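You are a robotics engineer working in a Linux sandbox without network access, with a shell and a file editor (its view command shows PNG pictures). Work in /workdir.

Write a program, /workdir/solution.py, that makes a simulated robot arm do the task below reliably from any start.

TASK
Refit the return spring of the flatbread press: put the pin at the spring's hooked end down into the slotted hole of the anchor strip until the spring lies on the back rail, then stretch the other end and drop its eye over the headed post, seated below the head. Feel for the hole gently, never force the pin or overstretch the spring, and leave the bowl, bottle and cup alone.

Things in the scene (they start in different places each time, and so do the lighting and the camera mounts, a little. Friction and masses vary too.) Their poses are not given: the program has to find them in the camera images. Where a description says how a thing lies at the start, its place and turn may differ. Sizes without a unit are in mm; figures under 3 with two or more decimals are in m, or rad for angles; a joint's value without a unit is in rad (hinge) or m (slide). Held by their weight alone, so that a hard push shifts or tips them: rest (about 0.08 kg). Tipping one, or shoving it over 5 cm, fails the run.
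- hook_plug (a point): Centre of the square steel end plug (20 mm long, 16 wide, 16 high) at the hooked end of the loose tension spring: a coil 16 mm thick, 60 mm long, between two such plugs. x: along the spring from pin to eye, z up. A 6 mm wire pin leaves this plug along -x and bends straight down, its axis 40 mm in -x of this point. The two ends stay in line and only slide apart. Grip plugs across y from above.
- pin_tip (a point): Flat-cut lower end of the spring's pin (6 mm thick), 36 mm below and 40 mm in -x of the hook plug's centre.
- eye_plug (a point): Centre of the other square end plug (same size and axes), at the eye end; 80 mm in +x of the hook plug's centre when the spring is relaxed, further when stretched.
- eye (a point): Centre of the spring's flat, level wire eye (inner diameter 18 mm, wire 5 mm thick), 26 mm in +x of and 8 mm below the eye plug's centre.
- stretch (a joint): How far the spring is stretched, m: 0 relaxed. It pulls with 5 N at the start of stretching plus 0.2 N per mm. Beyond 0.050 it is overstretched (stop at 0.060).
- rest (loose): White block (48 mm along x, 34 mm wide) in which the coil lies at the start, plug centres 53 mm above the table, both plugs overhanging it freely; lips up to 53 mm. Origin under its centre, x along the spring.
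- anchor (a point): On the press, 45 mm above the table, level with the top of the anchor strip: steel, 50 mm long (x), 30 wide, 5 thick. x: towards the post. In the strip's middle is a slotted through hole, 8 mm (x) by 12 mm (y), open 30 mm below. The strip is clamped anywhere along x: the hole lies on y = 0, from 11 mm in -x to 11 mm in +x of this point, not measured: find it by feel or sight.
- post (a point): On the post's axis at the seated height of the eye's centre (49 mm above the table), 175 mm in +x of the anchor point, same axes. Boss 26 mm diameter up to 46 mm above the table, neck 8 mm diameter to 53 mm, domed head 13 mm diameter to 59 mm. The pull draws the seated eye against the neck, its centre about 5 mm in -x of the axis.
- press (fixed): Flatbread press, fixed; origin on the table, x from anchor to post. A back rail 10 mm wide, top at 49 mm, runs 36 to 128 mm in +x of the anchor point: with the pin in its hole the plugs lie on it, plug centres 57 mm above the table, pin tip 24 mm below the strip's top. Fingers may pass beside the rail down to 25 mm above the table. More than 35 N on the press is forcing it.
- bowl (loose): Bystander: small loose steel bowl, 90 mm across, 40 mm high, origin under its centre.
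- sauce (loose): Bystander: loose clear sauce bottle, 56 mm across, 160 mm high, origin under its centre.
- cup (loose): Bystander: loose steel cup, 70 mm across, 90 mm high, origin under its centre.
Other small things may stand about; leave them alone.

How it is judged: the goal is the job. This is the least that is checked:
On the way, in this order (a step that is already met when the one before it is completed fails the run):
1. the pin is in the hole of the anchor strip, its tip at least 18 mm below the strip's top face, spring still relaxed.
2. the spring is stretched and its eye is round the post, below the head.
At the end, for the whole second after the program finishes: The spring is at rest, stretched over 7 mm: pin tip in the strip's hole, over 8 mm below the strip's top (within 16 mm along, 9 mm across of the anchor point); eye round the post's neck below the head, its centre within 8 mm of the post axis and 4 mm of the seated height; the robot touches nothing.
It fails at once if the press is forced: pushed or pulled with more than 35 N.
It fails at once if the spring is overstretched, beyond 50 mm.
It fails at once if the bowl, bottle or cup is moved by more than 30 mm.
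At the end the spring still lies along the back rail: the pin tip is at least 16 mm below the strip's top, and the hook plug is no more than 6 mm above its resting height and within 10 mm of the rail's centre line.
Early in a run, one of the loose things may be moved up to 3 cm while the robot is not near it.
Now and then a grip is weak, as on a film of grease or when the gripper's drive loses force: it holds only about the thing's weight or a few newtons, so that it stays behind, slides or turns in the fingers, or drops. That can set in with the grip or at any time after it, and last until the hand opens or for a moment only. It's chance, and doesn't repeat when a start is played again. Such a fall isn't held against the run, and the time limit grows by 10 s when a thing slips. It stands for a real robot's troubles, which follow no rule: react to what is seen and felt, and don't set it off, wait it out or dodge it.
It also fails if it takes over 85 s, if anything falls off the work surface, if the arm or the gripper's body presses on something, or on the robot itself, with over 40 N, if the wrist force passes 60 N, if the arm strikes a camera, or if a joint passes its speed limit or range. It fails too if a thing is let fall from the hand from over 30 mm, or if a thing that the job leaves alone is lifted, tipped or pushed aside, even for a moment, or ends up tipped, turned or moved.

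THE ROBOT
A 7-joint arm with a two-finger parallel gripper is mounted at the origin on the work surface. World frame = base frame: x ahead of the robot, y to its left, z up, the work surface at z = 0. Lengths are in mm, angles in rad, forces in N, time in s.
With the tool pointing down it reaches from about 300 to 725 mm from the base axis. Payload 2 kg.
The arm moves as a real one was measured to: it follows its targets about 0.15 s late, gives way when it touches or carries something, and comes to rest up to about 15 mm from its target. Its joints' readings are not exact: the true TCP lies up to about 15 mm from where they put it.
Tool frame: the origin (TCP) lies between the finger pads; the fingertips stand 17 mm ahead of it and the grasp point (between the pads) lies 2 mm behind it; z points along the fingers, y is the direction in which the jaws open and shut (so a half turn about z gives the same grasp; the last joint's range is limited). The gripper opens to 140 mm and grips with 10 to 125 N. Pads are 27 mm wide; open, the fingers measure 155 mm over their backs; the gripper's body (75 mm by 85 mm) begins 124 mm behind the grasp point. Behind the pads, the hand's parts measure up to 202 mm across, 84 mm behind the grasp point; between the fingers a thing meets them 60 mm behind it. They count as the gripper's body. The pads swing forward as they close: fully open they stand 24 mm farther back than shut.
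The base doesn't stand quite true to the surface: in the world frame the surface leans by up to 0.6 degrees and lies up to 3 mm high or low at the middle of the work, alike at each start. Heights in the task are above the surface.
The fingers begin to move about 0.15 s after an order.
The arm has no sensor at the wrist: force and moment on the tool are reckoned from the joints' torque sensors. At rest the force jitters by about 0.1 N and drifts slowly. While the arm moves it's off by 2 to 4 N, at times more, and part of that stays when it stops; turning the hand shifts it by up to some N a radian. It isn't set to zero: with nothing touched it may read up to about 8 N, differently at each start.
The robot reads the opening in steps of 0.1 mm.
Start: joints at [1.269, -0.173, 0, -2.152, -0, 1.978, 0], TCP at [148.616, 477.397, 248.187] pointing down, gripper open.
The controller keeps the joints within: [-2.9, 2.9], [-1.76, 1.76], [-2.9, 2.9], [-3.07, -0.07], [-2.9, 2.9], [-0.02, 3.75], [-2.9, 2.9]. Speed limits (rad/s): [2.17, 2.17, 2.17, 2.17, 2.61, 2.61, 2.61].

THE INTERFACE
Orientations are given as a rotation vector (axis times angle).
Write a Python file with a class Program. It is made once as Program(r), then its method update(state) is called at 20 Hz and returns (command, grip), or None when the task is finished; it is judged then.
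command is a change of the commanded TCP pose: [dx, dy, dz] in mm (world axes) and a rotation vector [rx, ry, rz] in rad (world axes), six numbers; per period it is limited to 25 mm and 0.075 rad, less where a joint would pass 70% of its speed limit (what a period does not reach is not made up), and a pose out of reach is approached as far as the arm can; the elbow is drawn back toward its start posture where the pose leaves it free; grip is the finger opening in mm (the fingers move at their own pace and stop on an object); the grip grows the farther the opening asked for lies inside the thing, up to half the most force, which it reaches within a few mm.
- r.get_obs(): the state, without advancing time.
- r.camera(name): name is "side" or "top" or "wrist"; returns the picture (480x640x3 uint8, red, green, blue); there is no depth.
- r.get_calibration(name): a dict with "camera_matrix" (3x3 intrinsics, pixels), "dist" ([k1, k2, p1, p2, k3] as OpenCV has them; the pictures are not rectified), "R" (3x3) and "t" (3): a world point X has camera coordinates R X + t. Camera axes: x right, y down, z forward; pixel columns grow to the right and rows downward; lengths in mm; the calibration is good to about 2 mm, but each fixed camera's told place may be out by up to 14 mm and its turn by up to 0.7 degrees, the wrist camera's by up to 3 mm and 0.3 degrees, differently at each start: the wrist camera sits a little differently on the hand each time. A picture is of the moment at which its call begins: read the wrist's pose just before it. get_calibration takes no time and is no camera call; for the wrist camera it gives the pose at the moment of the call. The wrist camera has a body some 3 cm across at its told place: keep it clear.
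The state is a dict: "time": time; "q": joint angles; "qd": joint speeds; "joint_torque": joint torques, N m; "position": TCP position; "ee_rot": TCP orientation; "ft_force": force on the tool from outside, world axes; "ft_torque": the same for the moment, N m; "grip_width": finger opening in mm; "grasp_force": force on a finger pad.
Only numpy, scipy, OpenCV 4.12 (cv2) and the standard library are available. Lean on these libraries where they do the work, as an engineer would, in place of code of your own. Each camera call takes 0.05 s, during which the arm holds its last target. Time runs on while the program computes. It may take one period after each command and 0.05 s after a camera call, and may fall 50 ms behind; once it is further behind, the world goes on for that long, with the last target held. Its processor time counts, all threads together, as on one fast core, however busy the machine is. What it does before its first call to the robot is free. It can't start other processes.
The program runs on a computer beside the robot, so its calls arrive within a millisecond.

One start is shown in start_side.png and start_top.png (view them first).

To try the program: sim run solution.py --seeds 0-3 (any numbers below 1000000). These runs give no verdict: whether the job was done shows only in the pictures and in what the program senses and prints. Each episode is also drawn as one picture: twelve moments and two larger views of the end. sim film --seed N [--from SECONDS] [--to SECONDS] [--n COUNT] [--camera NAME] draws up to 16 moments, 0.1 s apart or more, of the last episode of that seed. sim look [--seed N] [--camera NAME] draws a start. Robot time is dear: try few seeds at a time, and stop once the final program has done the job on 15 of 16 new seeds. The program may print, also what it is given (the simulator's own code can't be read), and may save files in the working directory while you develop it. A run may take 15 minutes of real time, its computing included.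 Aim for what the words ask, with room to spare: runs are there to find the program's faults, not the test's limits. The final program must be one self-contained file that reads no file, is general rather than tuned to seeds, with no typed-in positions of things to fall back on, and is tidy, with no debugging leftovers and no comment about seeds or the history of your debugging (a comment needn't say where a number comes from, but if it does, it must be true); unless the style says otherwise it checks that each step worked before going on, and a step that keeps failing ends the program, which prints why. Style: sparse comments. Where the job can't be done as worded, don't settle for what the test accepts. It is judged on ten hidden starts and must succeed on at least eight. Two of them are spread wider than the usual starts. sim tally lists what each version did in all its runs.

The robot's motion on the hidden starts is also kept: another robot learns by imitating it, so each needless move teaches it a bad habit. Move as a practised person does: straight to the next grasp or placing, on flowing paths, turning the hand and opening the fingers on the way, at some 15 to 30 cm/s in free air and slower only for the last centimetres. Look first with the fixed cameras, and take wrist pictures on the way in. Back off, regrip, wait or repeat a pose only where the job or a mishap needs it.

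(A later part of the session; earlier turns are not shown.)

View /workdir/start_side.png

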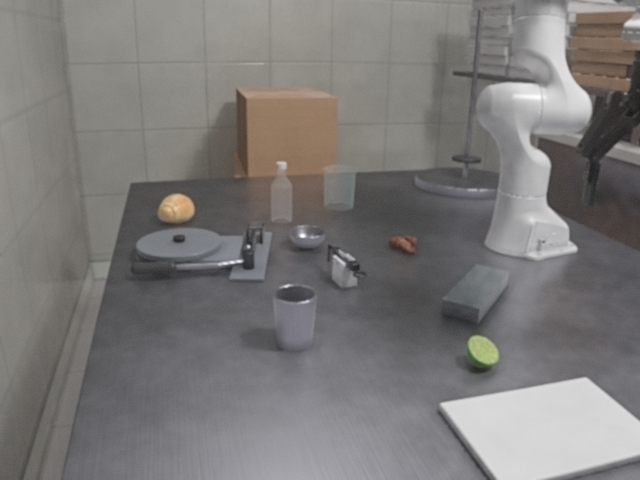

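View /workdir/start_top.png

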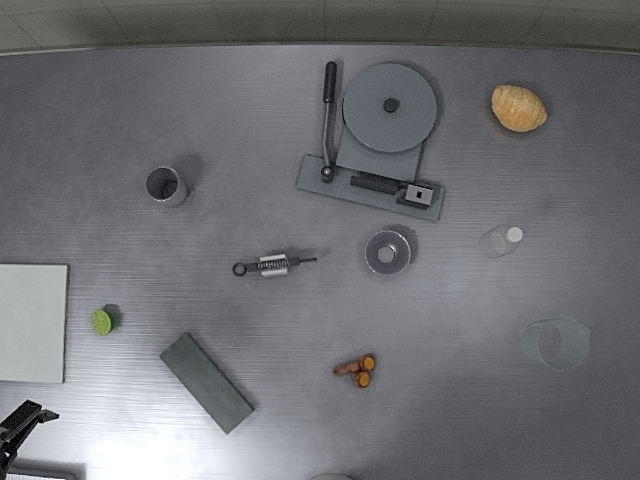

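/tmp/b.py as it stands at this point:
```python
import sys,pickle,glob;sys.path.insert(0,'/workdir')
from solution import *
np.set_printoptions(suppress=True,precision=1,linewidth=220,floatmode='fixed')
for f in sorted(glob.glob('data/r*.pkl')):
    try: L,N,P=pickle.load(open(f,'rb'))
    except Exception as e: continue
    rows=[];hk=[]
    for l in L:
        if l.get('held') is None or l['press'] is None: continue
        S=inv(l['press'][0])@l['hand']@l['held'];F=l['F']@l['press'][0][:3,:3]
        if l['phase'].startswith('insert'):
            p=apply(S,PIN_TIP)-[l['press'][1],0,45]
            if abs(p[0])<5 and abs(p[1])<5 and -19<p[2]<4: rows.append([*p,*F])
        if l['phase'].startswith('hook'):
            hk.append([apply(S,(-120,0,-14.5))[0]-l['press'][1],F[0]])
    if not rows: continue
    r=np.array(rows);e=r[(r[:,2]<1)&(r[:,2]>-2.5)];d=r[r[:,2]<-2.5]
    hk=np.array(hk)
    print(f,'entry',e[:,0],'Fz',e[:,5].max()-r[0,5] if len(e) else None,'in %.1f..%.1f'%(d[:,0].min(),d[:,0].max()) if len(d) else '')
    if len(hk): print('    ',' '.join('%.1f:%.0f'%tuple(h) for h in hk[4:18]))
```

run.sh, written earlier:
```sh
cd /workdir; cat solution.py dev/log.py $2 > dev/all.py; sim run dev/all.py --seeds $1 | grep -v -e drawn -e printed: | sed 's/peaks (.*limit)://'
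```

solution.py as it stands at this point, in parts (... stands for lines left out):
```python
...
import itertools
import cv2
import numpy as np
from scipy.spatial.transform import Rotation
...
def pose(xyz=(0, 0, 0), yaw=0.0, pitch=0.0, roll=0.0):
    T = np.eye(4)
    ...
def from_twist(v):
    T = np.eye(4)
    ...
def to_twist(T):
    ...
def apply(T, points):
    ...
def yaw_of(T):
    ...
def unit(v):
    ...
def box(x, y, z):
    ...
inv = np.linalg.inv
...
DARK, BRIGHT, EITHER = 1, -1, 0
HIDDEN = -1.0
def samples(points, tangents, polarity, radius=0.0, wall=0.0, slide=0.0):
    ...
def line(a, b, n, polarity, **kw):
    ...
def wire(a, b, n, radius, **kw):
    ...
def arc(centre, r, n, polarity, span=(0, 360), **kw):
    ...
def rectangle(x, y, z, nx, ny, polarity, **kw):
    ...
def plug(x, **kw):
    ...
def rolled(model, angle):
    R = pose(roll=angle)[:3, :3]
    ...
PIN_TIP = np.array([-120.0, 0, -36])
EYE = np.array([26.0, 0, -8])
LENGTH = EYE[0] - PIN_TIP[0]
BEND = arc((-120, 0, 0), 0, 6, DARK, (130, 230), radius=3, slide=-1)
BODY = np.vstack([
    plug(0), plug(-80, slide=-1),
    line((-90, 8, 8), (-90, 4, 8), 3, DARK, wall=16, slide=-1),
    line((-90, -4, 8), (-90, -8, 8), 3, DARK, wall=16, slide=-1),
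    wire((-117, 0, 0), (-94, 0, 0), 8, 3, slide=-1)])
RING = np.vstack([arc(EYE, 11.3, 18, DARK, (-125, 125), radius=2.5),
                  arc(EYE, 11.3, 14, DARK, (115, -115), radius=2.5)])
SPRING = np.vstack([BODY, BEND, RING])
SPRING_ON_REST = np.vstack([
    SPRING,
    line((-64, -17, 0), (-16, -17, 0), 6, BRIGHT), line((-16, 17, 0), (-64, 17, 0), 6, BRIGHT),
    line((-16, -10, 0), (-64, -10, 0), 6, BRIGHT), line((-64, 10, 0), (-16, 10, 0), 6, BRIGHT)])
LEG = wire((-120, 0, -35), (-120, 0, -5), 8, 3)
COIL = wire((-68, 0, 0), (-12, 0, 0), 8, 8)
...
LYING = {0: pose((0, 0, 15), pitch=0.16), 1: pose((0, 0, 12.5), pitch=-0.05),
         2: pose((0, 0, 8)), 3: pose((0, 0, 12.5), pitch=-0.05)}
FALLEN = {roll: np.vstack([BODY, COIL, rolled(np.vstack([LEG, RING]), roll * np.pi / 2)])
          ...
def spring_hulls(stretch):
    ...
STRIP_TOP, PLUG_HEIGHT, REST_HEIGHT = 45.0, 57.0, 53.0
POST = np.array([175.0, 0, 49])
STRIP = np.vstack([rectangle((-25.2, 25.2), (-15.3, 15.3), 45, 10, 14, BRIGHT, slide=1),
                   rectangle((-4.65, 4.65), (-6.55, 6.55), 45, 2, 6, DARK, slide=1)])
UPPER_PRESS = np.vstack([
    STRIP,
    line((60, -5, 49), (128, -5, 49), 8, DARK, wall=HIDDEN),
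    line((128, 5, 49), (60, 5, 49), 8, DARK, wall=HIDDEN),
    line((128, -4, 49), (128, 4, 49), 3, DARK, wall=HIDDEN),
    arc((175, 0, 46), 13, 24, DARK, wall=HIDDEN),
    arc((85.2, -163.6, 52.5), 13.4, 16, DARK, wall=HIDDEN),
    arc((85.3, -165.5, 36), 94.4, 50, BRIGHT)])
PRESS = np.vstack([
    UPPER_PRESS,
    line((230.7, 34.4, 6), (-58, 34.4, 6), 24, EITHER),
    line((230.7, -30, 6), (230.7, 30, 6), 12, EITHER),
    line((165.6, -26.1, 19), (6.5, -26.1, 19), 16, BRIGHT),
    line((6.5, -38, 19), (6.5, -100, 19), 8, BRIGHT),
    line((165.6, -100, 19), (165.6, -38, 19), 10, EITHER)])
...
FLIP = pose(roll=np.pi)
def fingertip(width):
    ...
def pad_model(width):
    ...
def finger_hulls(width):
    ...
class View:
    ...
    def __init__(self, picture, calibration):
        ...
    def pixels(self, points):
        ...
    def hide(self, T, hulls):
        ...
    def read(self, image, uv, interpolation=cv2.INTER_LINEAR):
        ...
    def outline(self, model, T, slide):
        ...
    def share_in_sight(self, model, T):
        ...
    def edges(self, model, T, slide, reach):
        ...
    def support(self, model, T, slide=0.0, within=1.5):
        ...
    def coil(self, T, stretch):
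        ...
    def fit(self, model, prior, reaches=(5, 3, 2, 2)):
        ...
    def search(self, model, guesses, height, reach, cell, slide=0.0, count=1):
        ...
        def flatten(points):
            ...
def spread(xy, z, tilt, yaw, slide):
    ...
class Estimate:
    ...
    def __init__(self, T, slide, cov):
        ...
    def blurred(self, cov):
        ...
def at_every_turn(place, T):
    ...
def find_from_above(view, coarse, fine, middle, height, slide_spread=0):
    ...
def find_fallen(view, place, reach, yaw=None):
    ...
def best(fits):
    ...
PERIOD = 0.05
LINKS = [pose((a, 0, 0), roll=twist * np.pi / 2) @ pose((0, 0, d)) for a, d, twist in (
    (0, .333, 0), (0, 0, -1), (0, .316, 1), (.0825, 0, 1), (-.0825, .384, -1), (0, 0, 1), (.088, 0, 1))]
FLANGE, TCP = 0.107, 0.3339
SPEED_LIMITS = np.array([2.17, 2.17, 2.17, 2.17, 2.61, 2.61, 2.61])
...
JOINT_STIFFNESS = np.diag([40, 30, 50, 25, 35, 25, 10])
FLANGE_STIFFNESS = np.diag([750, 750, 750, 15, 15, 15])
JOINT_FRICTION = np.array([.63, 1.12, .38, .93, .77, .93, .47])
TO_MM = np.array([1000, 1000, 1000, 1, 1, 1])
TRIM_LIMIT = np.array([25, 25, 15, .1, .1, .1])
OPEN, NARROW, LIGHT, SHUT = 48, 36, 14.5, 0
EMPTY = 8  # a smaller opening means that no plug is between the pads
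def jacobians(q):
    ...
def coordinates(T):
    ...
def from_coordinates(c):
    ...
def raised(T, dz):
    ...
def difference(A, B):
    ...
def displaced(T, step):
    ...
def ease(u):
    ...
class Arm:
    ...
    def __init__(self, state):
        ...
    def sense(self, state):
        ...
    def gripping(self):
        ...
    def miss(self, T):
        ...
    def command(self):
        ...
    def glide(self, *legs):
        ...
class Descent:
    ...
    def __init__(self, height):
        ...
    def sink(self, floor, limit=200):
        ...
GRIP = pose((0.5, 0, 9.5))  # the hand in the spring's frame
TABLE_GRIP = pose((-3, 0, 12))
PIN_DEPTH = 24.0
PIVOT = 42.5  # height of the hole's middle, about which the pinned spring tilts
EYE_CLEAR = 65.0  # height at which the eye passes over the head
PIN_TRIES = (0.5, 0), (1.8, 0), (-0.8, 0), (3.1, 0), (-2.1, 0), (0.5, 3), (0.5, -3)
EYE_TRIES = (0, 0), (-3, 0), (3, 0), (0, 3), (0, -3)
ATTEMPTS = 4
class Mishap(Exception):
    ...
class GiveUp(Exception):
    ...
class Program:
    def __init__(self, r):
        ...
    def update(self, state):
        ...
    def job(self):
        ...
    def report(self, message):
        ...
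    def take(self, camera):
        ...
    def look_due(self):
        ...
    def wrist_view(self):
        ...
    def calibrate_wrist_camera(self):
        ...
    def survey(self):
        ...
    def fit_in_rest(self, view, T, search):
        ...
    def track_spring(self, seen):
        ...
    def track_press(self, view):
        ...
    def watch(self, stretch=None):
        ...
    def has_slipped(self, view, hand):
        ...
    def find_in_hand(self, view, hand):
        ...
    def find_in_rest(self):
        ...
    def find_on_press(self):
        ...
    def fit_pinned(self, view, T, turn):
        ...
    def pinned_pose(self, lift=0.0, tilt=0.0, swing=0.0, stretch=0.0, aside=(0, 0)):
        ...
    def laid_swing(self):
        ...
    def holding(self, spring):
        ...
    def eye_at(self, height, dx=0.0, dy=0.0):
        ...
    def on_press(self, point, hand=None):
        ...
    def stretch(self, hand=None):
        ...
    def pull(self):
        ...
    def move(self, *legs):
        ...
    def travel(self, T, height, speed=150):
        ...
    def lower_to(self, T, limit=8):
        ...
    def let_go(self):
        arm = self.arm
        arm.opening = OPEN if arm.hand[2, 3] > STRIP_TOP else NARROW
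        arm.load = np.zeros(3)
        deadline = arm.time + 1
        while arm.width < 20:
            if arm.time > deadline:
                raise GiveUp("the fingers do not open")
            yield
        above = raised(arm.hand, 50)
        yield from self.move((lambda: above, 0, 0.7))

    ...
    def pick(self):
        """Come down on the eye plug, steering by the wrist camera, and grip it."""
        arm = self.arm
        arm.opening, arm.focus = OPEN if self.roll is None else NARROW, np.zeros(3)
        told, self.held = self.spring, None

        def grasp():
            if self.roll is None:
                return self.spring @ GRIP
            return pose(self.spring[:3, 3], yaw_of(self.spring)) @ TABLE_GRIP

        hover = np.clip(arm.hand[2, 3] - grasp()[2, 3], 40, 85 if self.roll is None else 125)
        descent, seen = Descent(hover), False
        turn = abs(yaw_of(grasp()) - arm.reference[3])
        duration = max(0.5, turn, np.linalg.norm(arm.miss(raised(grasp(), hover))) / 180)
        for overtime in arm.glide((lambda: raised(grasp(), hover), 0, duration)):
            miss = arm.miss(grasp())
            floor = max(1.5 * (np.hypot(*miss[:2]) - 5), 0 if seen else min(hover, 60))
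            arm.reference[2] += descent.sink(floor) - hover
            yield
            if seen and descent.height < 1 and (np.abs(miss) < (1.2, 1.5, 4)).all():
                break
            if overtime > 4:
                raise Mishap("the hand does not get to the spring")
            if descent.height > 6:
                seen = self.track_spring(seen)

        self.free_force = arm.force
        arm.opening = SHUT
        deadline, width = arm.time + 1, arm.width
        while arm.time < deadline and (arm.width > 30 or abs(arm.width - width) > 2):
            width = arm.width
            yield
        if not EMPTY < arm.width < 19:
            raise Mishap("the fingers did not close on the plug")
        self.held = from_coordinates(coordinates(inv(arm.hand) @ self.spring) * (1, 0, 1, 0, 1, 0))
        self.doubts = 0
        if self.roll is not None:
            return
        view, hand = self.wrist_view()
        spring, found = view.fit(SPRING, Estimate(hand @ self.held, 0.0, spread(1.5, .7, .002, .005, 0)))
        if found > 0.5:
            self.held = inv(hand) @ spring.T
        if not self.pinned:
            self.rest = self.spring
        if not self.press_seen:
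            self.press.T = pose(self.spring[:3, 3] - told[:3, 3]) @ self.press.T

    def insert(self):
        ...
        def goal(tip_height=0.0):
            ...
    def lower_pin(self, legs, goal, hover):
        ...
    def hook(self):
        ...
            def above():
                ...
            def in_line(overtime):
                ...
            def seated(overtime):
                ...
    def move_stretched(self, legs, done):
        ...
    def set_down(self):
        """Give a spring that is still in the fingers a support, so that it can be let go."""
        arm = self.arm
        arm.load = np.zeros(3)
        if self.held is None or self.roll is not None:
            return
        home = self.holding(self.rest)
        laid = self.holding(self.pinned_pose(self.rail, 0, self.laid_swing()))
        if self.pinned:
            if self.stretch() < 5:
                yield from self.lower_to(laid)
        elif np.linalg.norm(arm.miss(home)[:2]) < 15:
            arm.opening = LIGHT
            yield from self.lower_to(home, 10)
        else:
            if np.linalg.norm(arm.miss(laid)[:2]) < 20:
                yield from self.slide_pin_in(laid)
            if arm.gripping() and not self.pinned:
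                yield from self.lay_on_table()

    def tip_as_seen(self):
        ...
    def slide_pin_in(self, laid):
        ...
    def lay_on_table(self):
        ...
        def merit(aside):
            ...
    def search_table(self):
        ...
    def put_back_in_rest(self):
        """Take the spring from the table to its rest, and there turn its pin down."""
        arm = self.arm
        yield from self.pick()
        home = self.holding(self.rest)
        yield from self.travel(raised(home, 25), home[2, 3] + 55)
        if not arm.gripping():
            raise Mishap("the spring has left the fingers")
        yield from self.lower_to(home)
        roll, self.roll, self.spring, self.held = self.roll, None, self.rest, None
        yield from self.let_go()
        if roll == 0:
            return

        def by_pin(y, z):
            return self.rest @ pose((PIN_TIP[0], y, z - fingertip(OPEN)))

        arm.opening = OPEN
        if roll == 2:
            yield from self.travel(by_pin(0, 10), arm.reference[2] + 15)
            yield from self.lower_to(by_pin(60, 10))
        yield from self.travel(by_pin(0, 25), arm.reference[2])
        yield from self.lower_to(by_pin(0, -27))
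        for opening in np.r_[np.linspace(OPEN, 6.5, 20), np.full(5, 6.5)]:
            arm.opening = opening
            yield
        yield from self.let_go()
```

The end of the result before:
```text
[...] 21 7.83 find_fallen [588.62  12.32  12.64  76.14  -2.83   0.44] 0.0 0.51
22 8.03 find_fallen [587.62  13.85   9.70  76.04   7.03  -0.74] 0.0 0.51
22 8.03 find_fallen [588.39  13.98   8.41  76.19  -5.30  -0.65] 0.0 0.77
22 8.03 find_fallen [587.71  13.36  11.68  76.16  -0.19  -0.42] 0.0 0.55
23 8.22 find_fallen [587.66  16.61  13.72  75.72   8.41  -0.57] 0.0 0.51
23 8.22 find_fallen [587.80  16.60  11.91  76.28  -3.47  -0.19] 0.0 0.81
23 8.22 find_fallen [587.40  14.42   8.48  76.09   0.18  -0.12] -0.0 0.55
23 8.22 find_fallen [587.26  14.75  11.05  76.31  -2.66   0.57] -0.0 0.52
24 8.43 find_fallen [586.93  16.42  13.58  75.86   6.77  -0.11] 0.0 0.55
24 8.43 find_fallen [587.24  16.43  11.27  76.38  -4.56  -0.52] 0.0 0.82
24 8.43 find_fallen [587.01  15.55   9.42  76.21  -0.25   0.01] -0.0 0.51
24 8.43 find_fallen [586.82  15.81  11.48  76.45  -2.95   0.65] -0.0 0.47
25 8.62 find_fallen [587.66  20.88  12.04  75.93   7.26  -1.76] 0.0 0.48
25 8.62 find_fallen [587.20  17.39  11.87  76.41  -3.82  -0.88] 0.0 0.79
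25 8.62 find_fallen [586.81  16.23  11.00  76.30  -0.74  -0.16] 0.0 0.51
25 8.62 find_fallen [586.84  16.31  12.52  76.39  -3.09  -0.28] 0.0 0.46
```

```bash
cd /workdir && sim film --seed 18 --from 13 --to 17.8 --n 16 --camera wrist; cat > /tmp/b.py <<'E'
import sys,pickle,glob;sys.path.insert(0,'/workdir')
from solution import *
for f in sorted(glob.glob('data/r*.pkl')):
    try: L,N,P=pickle.load(open(f,'rb'))
    except Exception as e: continue
    r=[]
    for l in L:
        if l['phase']!='pick' or l['w']<47.5 and l['t']>3: break
        r.append([l['hand'][2,3],l['F'][2]])
    r=np.array(r)
    if len(r)<20: continue
    z=r[:,0]-r[-1,0];base=np.median(r[(z>50)][-15:,1]);print(f,'%.1f'%(r[z<50,1].max()-base),'%.1f'%(r[z<50,1].max()-r[0,1]))
E
python3 /tmp/b.py
```

```text
picture: /workdir/pics/part_15_18.png
data/r16507.pkl 1.0 1.6
data/r16680.pkl 0.7 2.1
data/r18092.pkl 0.5 0.3
data/r1863.pkl 0.7 -0.6
data/r20520.pkl 2.4 1.2
data/r21483.pkl 1.3 1.8
data/r2588.pkl 0.6 1.3
data/r30096.pkl 2.1 2.1
data/r31206.pkl 0.9 0.1
data/r34366.pkl 1.6 1.9
data/r40030.pkl 0.7 2.0
data/r44069.pkl 1.8 1.7
data/r50517.pkl 2.0 2.3
data/r66958.pkl 0.9 1.4
data/r8037.pkl 0.6 1.1
```

View /workdir/pics/part_15_18.png

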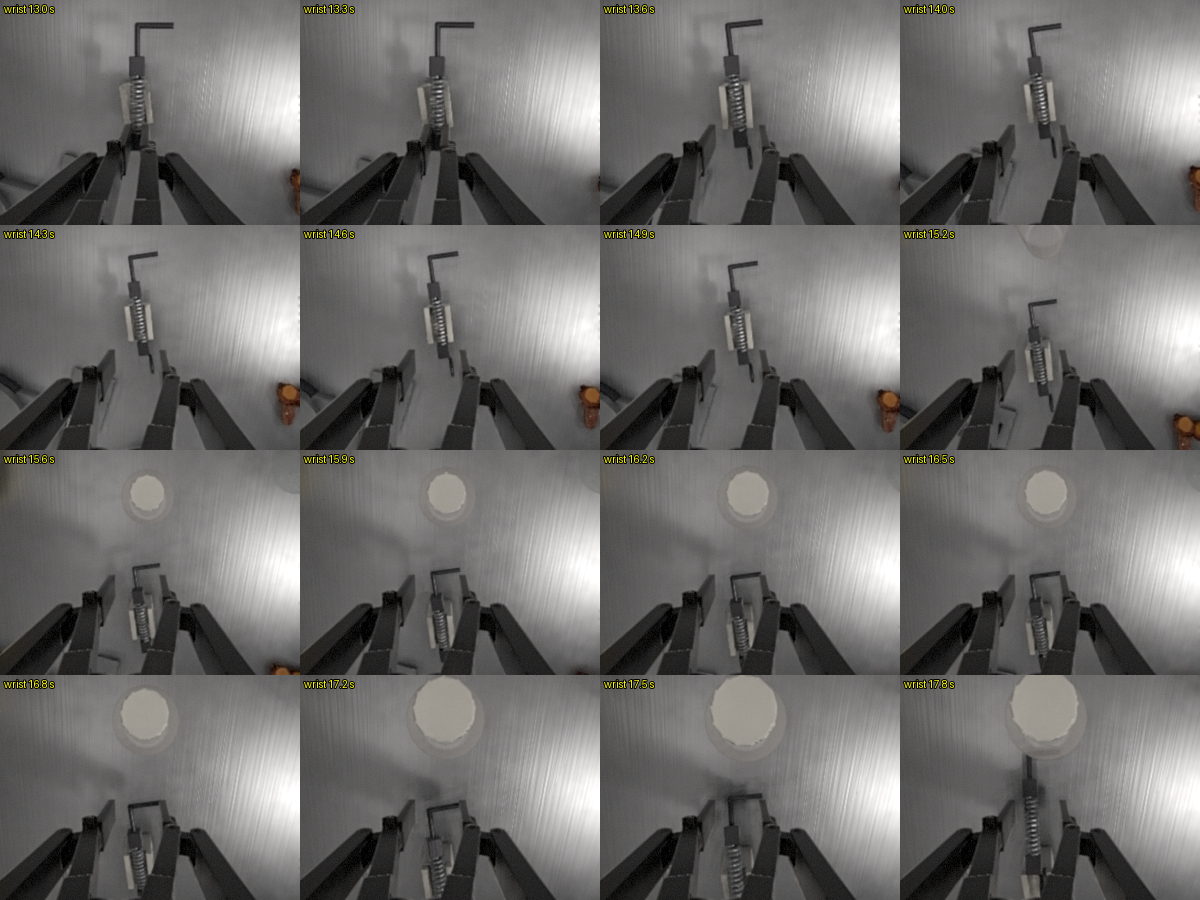

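```bash
cd /workdir && python3 - <<'E'
s=open('solution.py').read()
def rep(a,b):
    global s
    assert s.count(a)==1,a
    s=s.replace(a,b)
def cut(a,b,new):
    global s
    i=s.index(a); j=s.index(b,i) if b else len(s)
    s=s[:i]+new+s[j:]
rep('''            if overtime > 4:
                raise Mishap("the hand does not get to the spring")
''','''            if descent.height > 35:
                free = 0.8 * free + 0.2 * arm.force[2]
            elif arm.force[2] > free + 7:
                arm.reference = coordinates(raised(arm.hand, 1.5))
                if np.linalg.norm(arm.miss(grasp())) > 9:
                    raise Mishap("something is in the way of the fingers")
                break
            if overtime > 4:
                raise Mishap("the hand does not get to the spring")
''')
rep("descent, seen = Descent(hover), False","descent, seen, free = Descent(hover), False, arm.force[2]")
cut('        if roll == 0:\n',None,'''        if roll:
            yield from self.turn_pin_down(roll)

    def turn_pin_down(self, roll):
        """Roll the spring in its rest by its pin. A slow push down would tip it out."""
        arm = self.arm
        view, _ = self.wrist_view()
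        guesses = [self.rest @ pose(yaw=turn) for turn in np.arange(-.3, .31, .05)]
        hit, = view.search(FALLEN[roll][::2], guesses, self.rest[2, 3], 20, 2)
        spring, found = view.fit(FALLEN[roll], Estimate(hit, 0.0, spread(3, 2, .0005, .03, 0)))
        if found < 0.5:
            raise Mishap("the spring has not stayed in its rest")
        self.spring = self.rest = spring.T

        def by_pin(y, z):
            return self.rest @ pose((PIN_TIP[0], y, z - fingertip(arm.opening)))

        arm.opening = 44
        if roll == 2:
            yield from self.travel(by_pin(0, 10), arm.reference[2])
            yield from self.lower_to(by_pin(58, 10))
        yield from self.travel(by_pin(0, 25), arm.reference[2])
        yield from self.move((lambda: by_pin(0, -34), 0.2, 0.4))
        for opening in np.r_[np.linspace(44, 6.5, 20), np.full(5, 6.5)]:
            arm.opening = opening
            yield
        yield from self.let_go()
''')
rep('''        def by_pin(y, z):
            return self.rest @ pose((PIN_TIP[0], y, z - fingertip(arm.opening)))
''','''        def by_pin(y, z):
            return self.rest @ pose((PIN_TIP[0], y, z - fingertip(44)))
''')
rep('''        if self.held is None or self.roll is not None:
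            return
''','''        if self.held is None or self.roll is not None:
            return
''')
open('solution.py','w').write(s)
E
sh dev/run.sh 18-19 dev/fF.py; sim tally | tail -2; sim film --seed 18 --from 13 --to 22 --n 16 --camera wrist;sim film --seed 19 --from 8 --to 23 --n 16 --camera wrist
```

```text
seed 18: ran (30.57 s, 0.62 s of it while the program computed)
   {'wrist_N': 24.51, 'joint_speed': 0.38}
    7.0 s: the spring has left the fingers
    8.1 s: the spring lies on the table
    24.7 s: the hand does not get to the spring
    25.5 s: the spring lies on the table
    26.6 s: something is in the way of the fingers
    27.4 s: the spring lies on the table
    28.3 s: something is in the way of the fingers
    29.1 s: the spring lies on the table
    Stopped: the spring is not fitted after 4 attempts
    log 33189 h 10.7 rail 0.0 held None entry None gmin 62.37447918858379
seed 19: ran (35.82 s, 0.67 s of it while the program computed)
   {'wrist_N': 29.83, 'joint_speed': 0.32}
    6.2 s: the spring has left the fingers
    7.3 s: the spring lies on the table
    24.1 s: the hand does not get to the spring
    24.9 s: the spring lies on the table
    26.4 s: something is in the way of the fingers
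    27.2 s: the spring lies on the table
    33.5 s: the fingers did not close on the plug
    34.3 s: the spring lies on the table
    Stopped: the spring is not fitted after 4 attempts
    log 20520 h -2.0 rail 0.0 held None entry None gmin 62.594842091202736
2 run
version 22, dev/all.py: 2 runs, on seeds 18-19; peak wrist force 30 N, highest fall 51 mm, largest shift of a thing to be left alone 36 mm
The program as it stands hasn't run.
picture: /workdir/pics/part_16_18.png
picture: /workdir/pics/part_17_19.png
```

View /workdir/pics/part_16_18.png

View /workdir/pics/part_17_19.png

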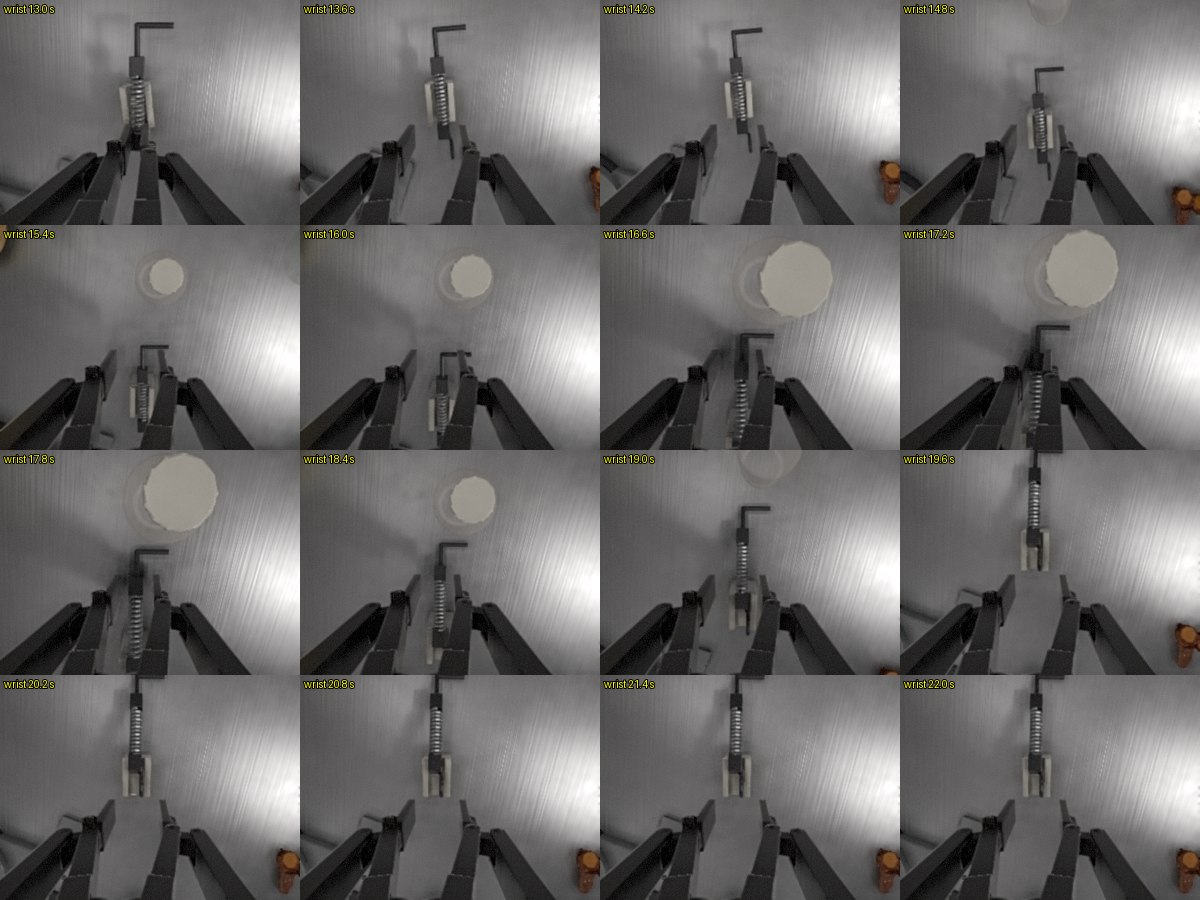

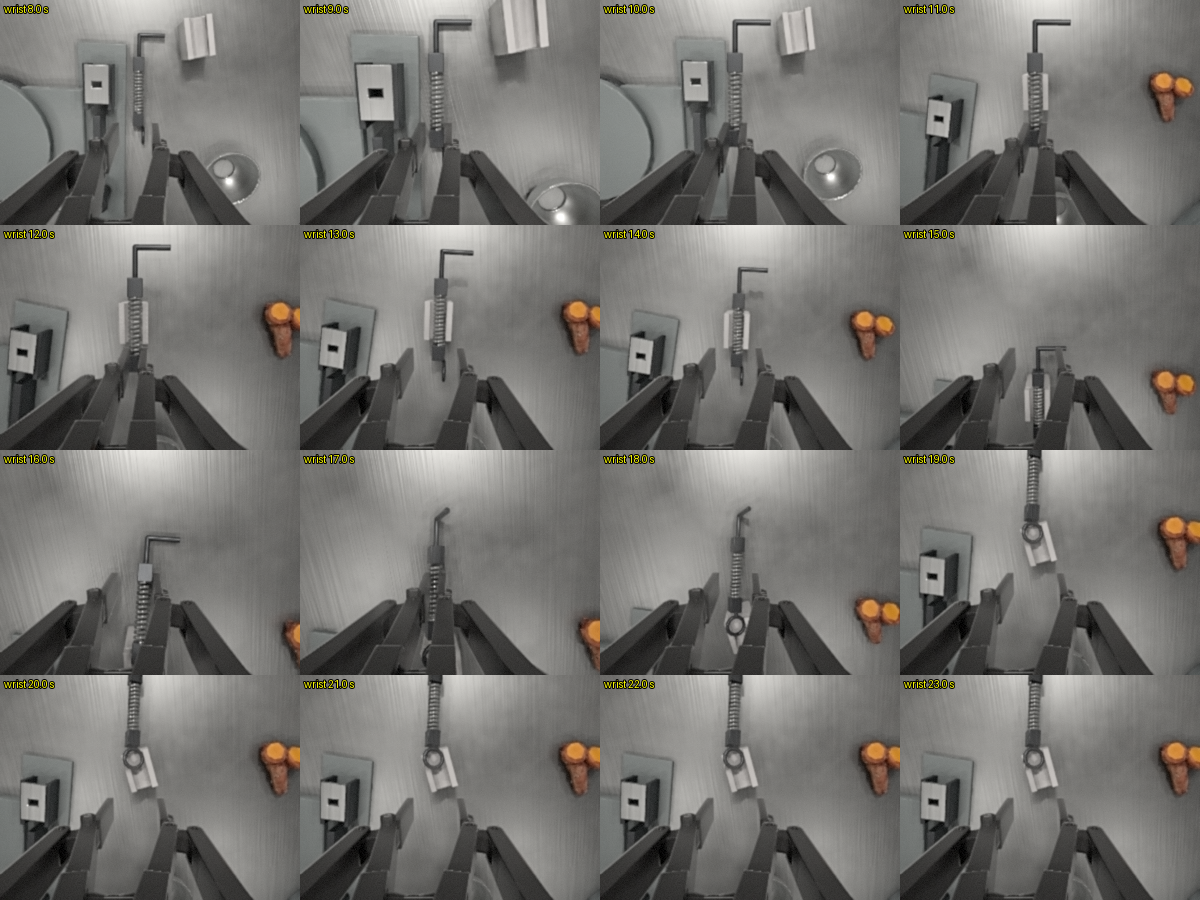

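```bash
cd /workdir && python3 - <<'E'
s=open('solution.py').read()
def rep(a,b):
    global s
    assert s.count(a)==1,a
    s=s.replace(a,b)
rep('''        home = self.holding(self.rest)
        yield from self.travel(raised(home, 25)''','''        home = self.holding(self.rest @ pose((5 if self.roll else 0, 0, 0)))
        yield from self.travel(raised(home, 25)''')
s=s.replace("fingertip(44)","fingertip(OPEN)").replace("arm.opening = 44","arm.opening = OPEN").replace("linspace(44,","linspace(OPEN,")
rep("yield from self.move((lambda: by_pin(0, -34), 0.2, 0.4))","yield from self.lower_to(by_pin(0, -32))")
open('solution.py','w').write(s)
E
sh dev/run.sh 19 dev/fF.py; sim tally | tail -2; sim film --seed 19 --from 13.5 --to 19.5 --n 16 --camera wrist;  python3 dev/show.py 20520 n 0 20 | grep -e turn_pin -e fit_in_rest
```

```text
seed 19: ran (31.77 s, 0.68 s of it while the program computed)
   {'wrist_N': 23.19, 'joint_speed': 0.32}
    6.2 s: the spring has left the fingers
    7.3 s: the spring lies on the table
    25.6 s: the hand does not get to the spring
    26.4 s: the spring lies on the table
    27.7 s: something is in the way of the fingers
    28.5 s: the spring lies on the table
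    29.5 s: something is in the way of the fingers
    30.3 s: the spring lies on the table
    Stopped: the spring is not fitted after 4 attempts
    log 20520 h -3.6 rail 0.0 held None entry None gmin 62.60221151635051
1 run
version 23, dev/all.py: 1 runs, on seeds 19; peak wrist force 23 N, highest fall 57 mm, largest shift of a thing to be left alone 6 mm
The program as it stands hasn't run.
picture: /workdir/pics/part_18_19.png
2 2.78 fit_in_rest [493.01 -14.43  51.77  87.66  -0.00  -0.00] 0.0 0.15
2 2.78 fit_in_rest [495.24 -37.50  54.58  85.49  -0.00  -0.00] 0.0 0.66
3 2.98 fit_in_rest [491.36 -14.75  51.94  86.37  -0.00  -0.00] 0.0 0.26
3 2.98 fit_in_rest [496.07 -36.85  47.18  86.33  -0.00  -0.00] -0.0 0.57
4 3.18 fit_in_rest [490.42 -16.97  52.38  86.34  -0.00  -0.00] 0.0 0.22
4 3.18 fit_in_rest [493.10 -38.92  58.01  86.32  -0.00  -0.00] 0.0 0.74
5 3.38 fit_in_rest [492.43 -38.96  56.92  86.42  -0.00  -0.00] 0.0 0.78
6 3.58 fit_in_rest [491.37 -39.13  56.79  86.43  -0.00  -0.00] 0.0 0.94
7 3.78 fit_in_rest [490.71 -37.86  56.35  86.52  -0.00  -0.00] -0.0 0.96
8 3.98 fit_in_rest [490.35 -37.36  56.61  86.55  -0.00  -0.00] 0.0 0.96
17 7.18 fit_in_rest [492.35 -38.07  56.48  86.83  -0.00  -0.00] 0.0 0.11
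17 7.18 fit_in_rest [489.76 -40.09  45.97  83.55  -0.00  -0.00] -0.0 0.09
26 13.46 turn_pin_down [486.14 -33.34  56.22  90.46  -0.00  -0.01] -0.0 0.89
27 19.36 fit_in_rest [486.42 -34.64  55.93  89.64  -0.00  -0.01] 0.0 0.39
27 19.36 fit_in_rest [488.24 -82.58  45.66  87.66  -0.00  -0.01] -0.0 0.29
28 19.56 fit_in_rest [486.88 -34.46  55.99  89.36  -0.00  -0.01] 0.0 0.40
28 19.56 fit_in_rest [479.41 -85.45  66.14  94.21   0.00  -0.01] -0.0 0.28
29 19.76 fit_in_rest [486.56 -34.46  55.47  89.99  -0.00  -0.01] 0.0 0.26
29 19.76 fit_in_rest [485.61 -97.56  44.12  89.64  -0.00  -0.01] -0.0 0.29
30 19.96 fit_in_rest [486.25 -32.80  56.19  90.50  -0.00  -0.01] -0.0 0.21
30 19.96 fit_in_rest [490.68 -98.67  47.33  87.00  -0.00  -0.01] 0.0 0.30
```

View /workdir/pics/part_18_19.png

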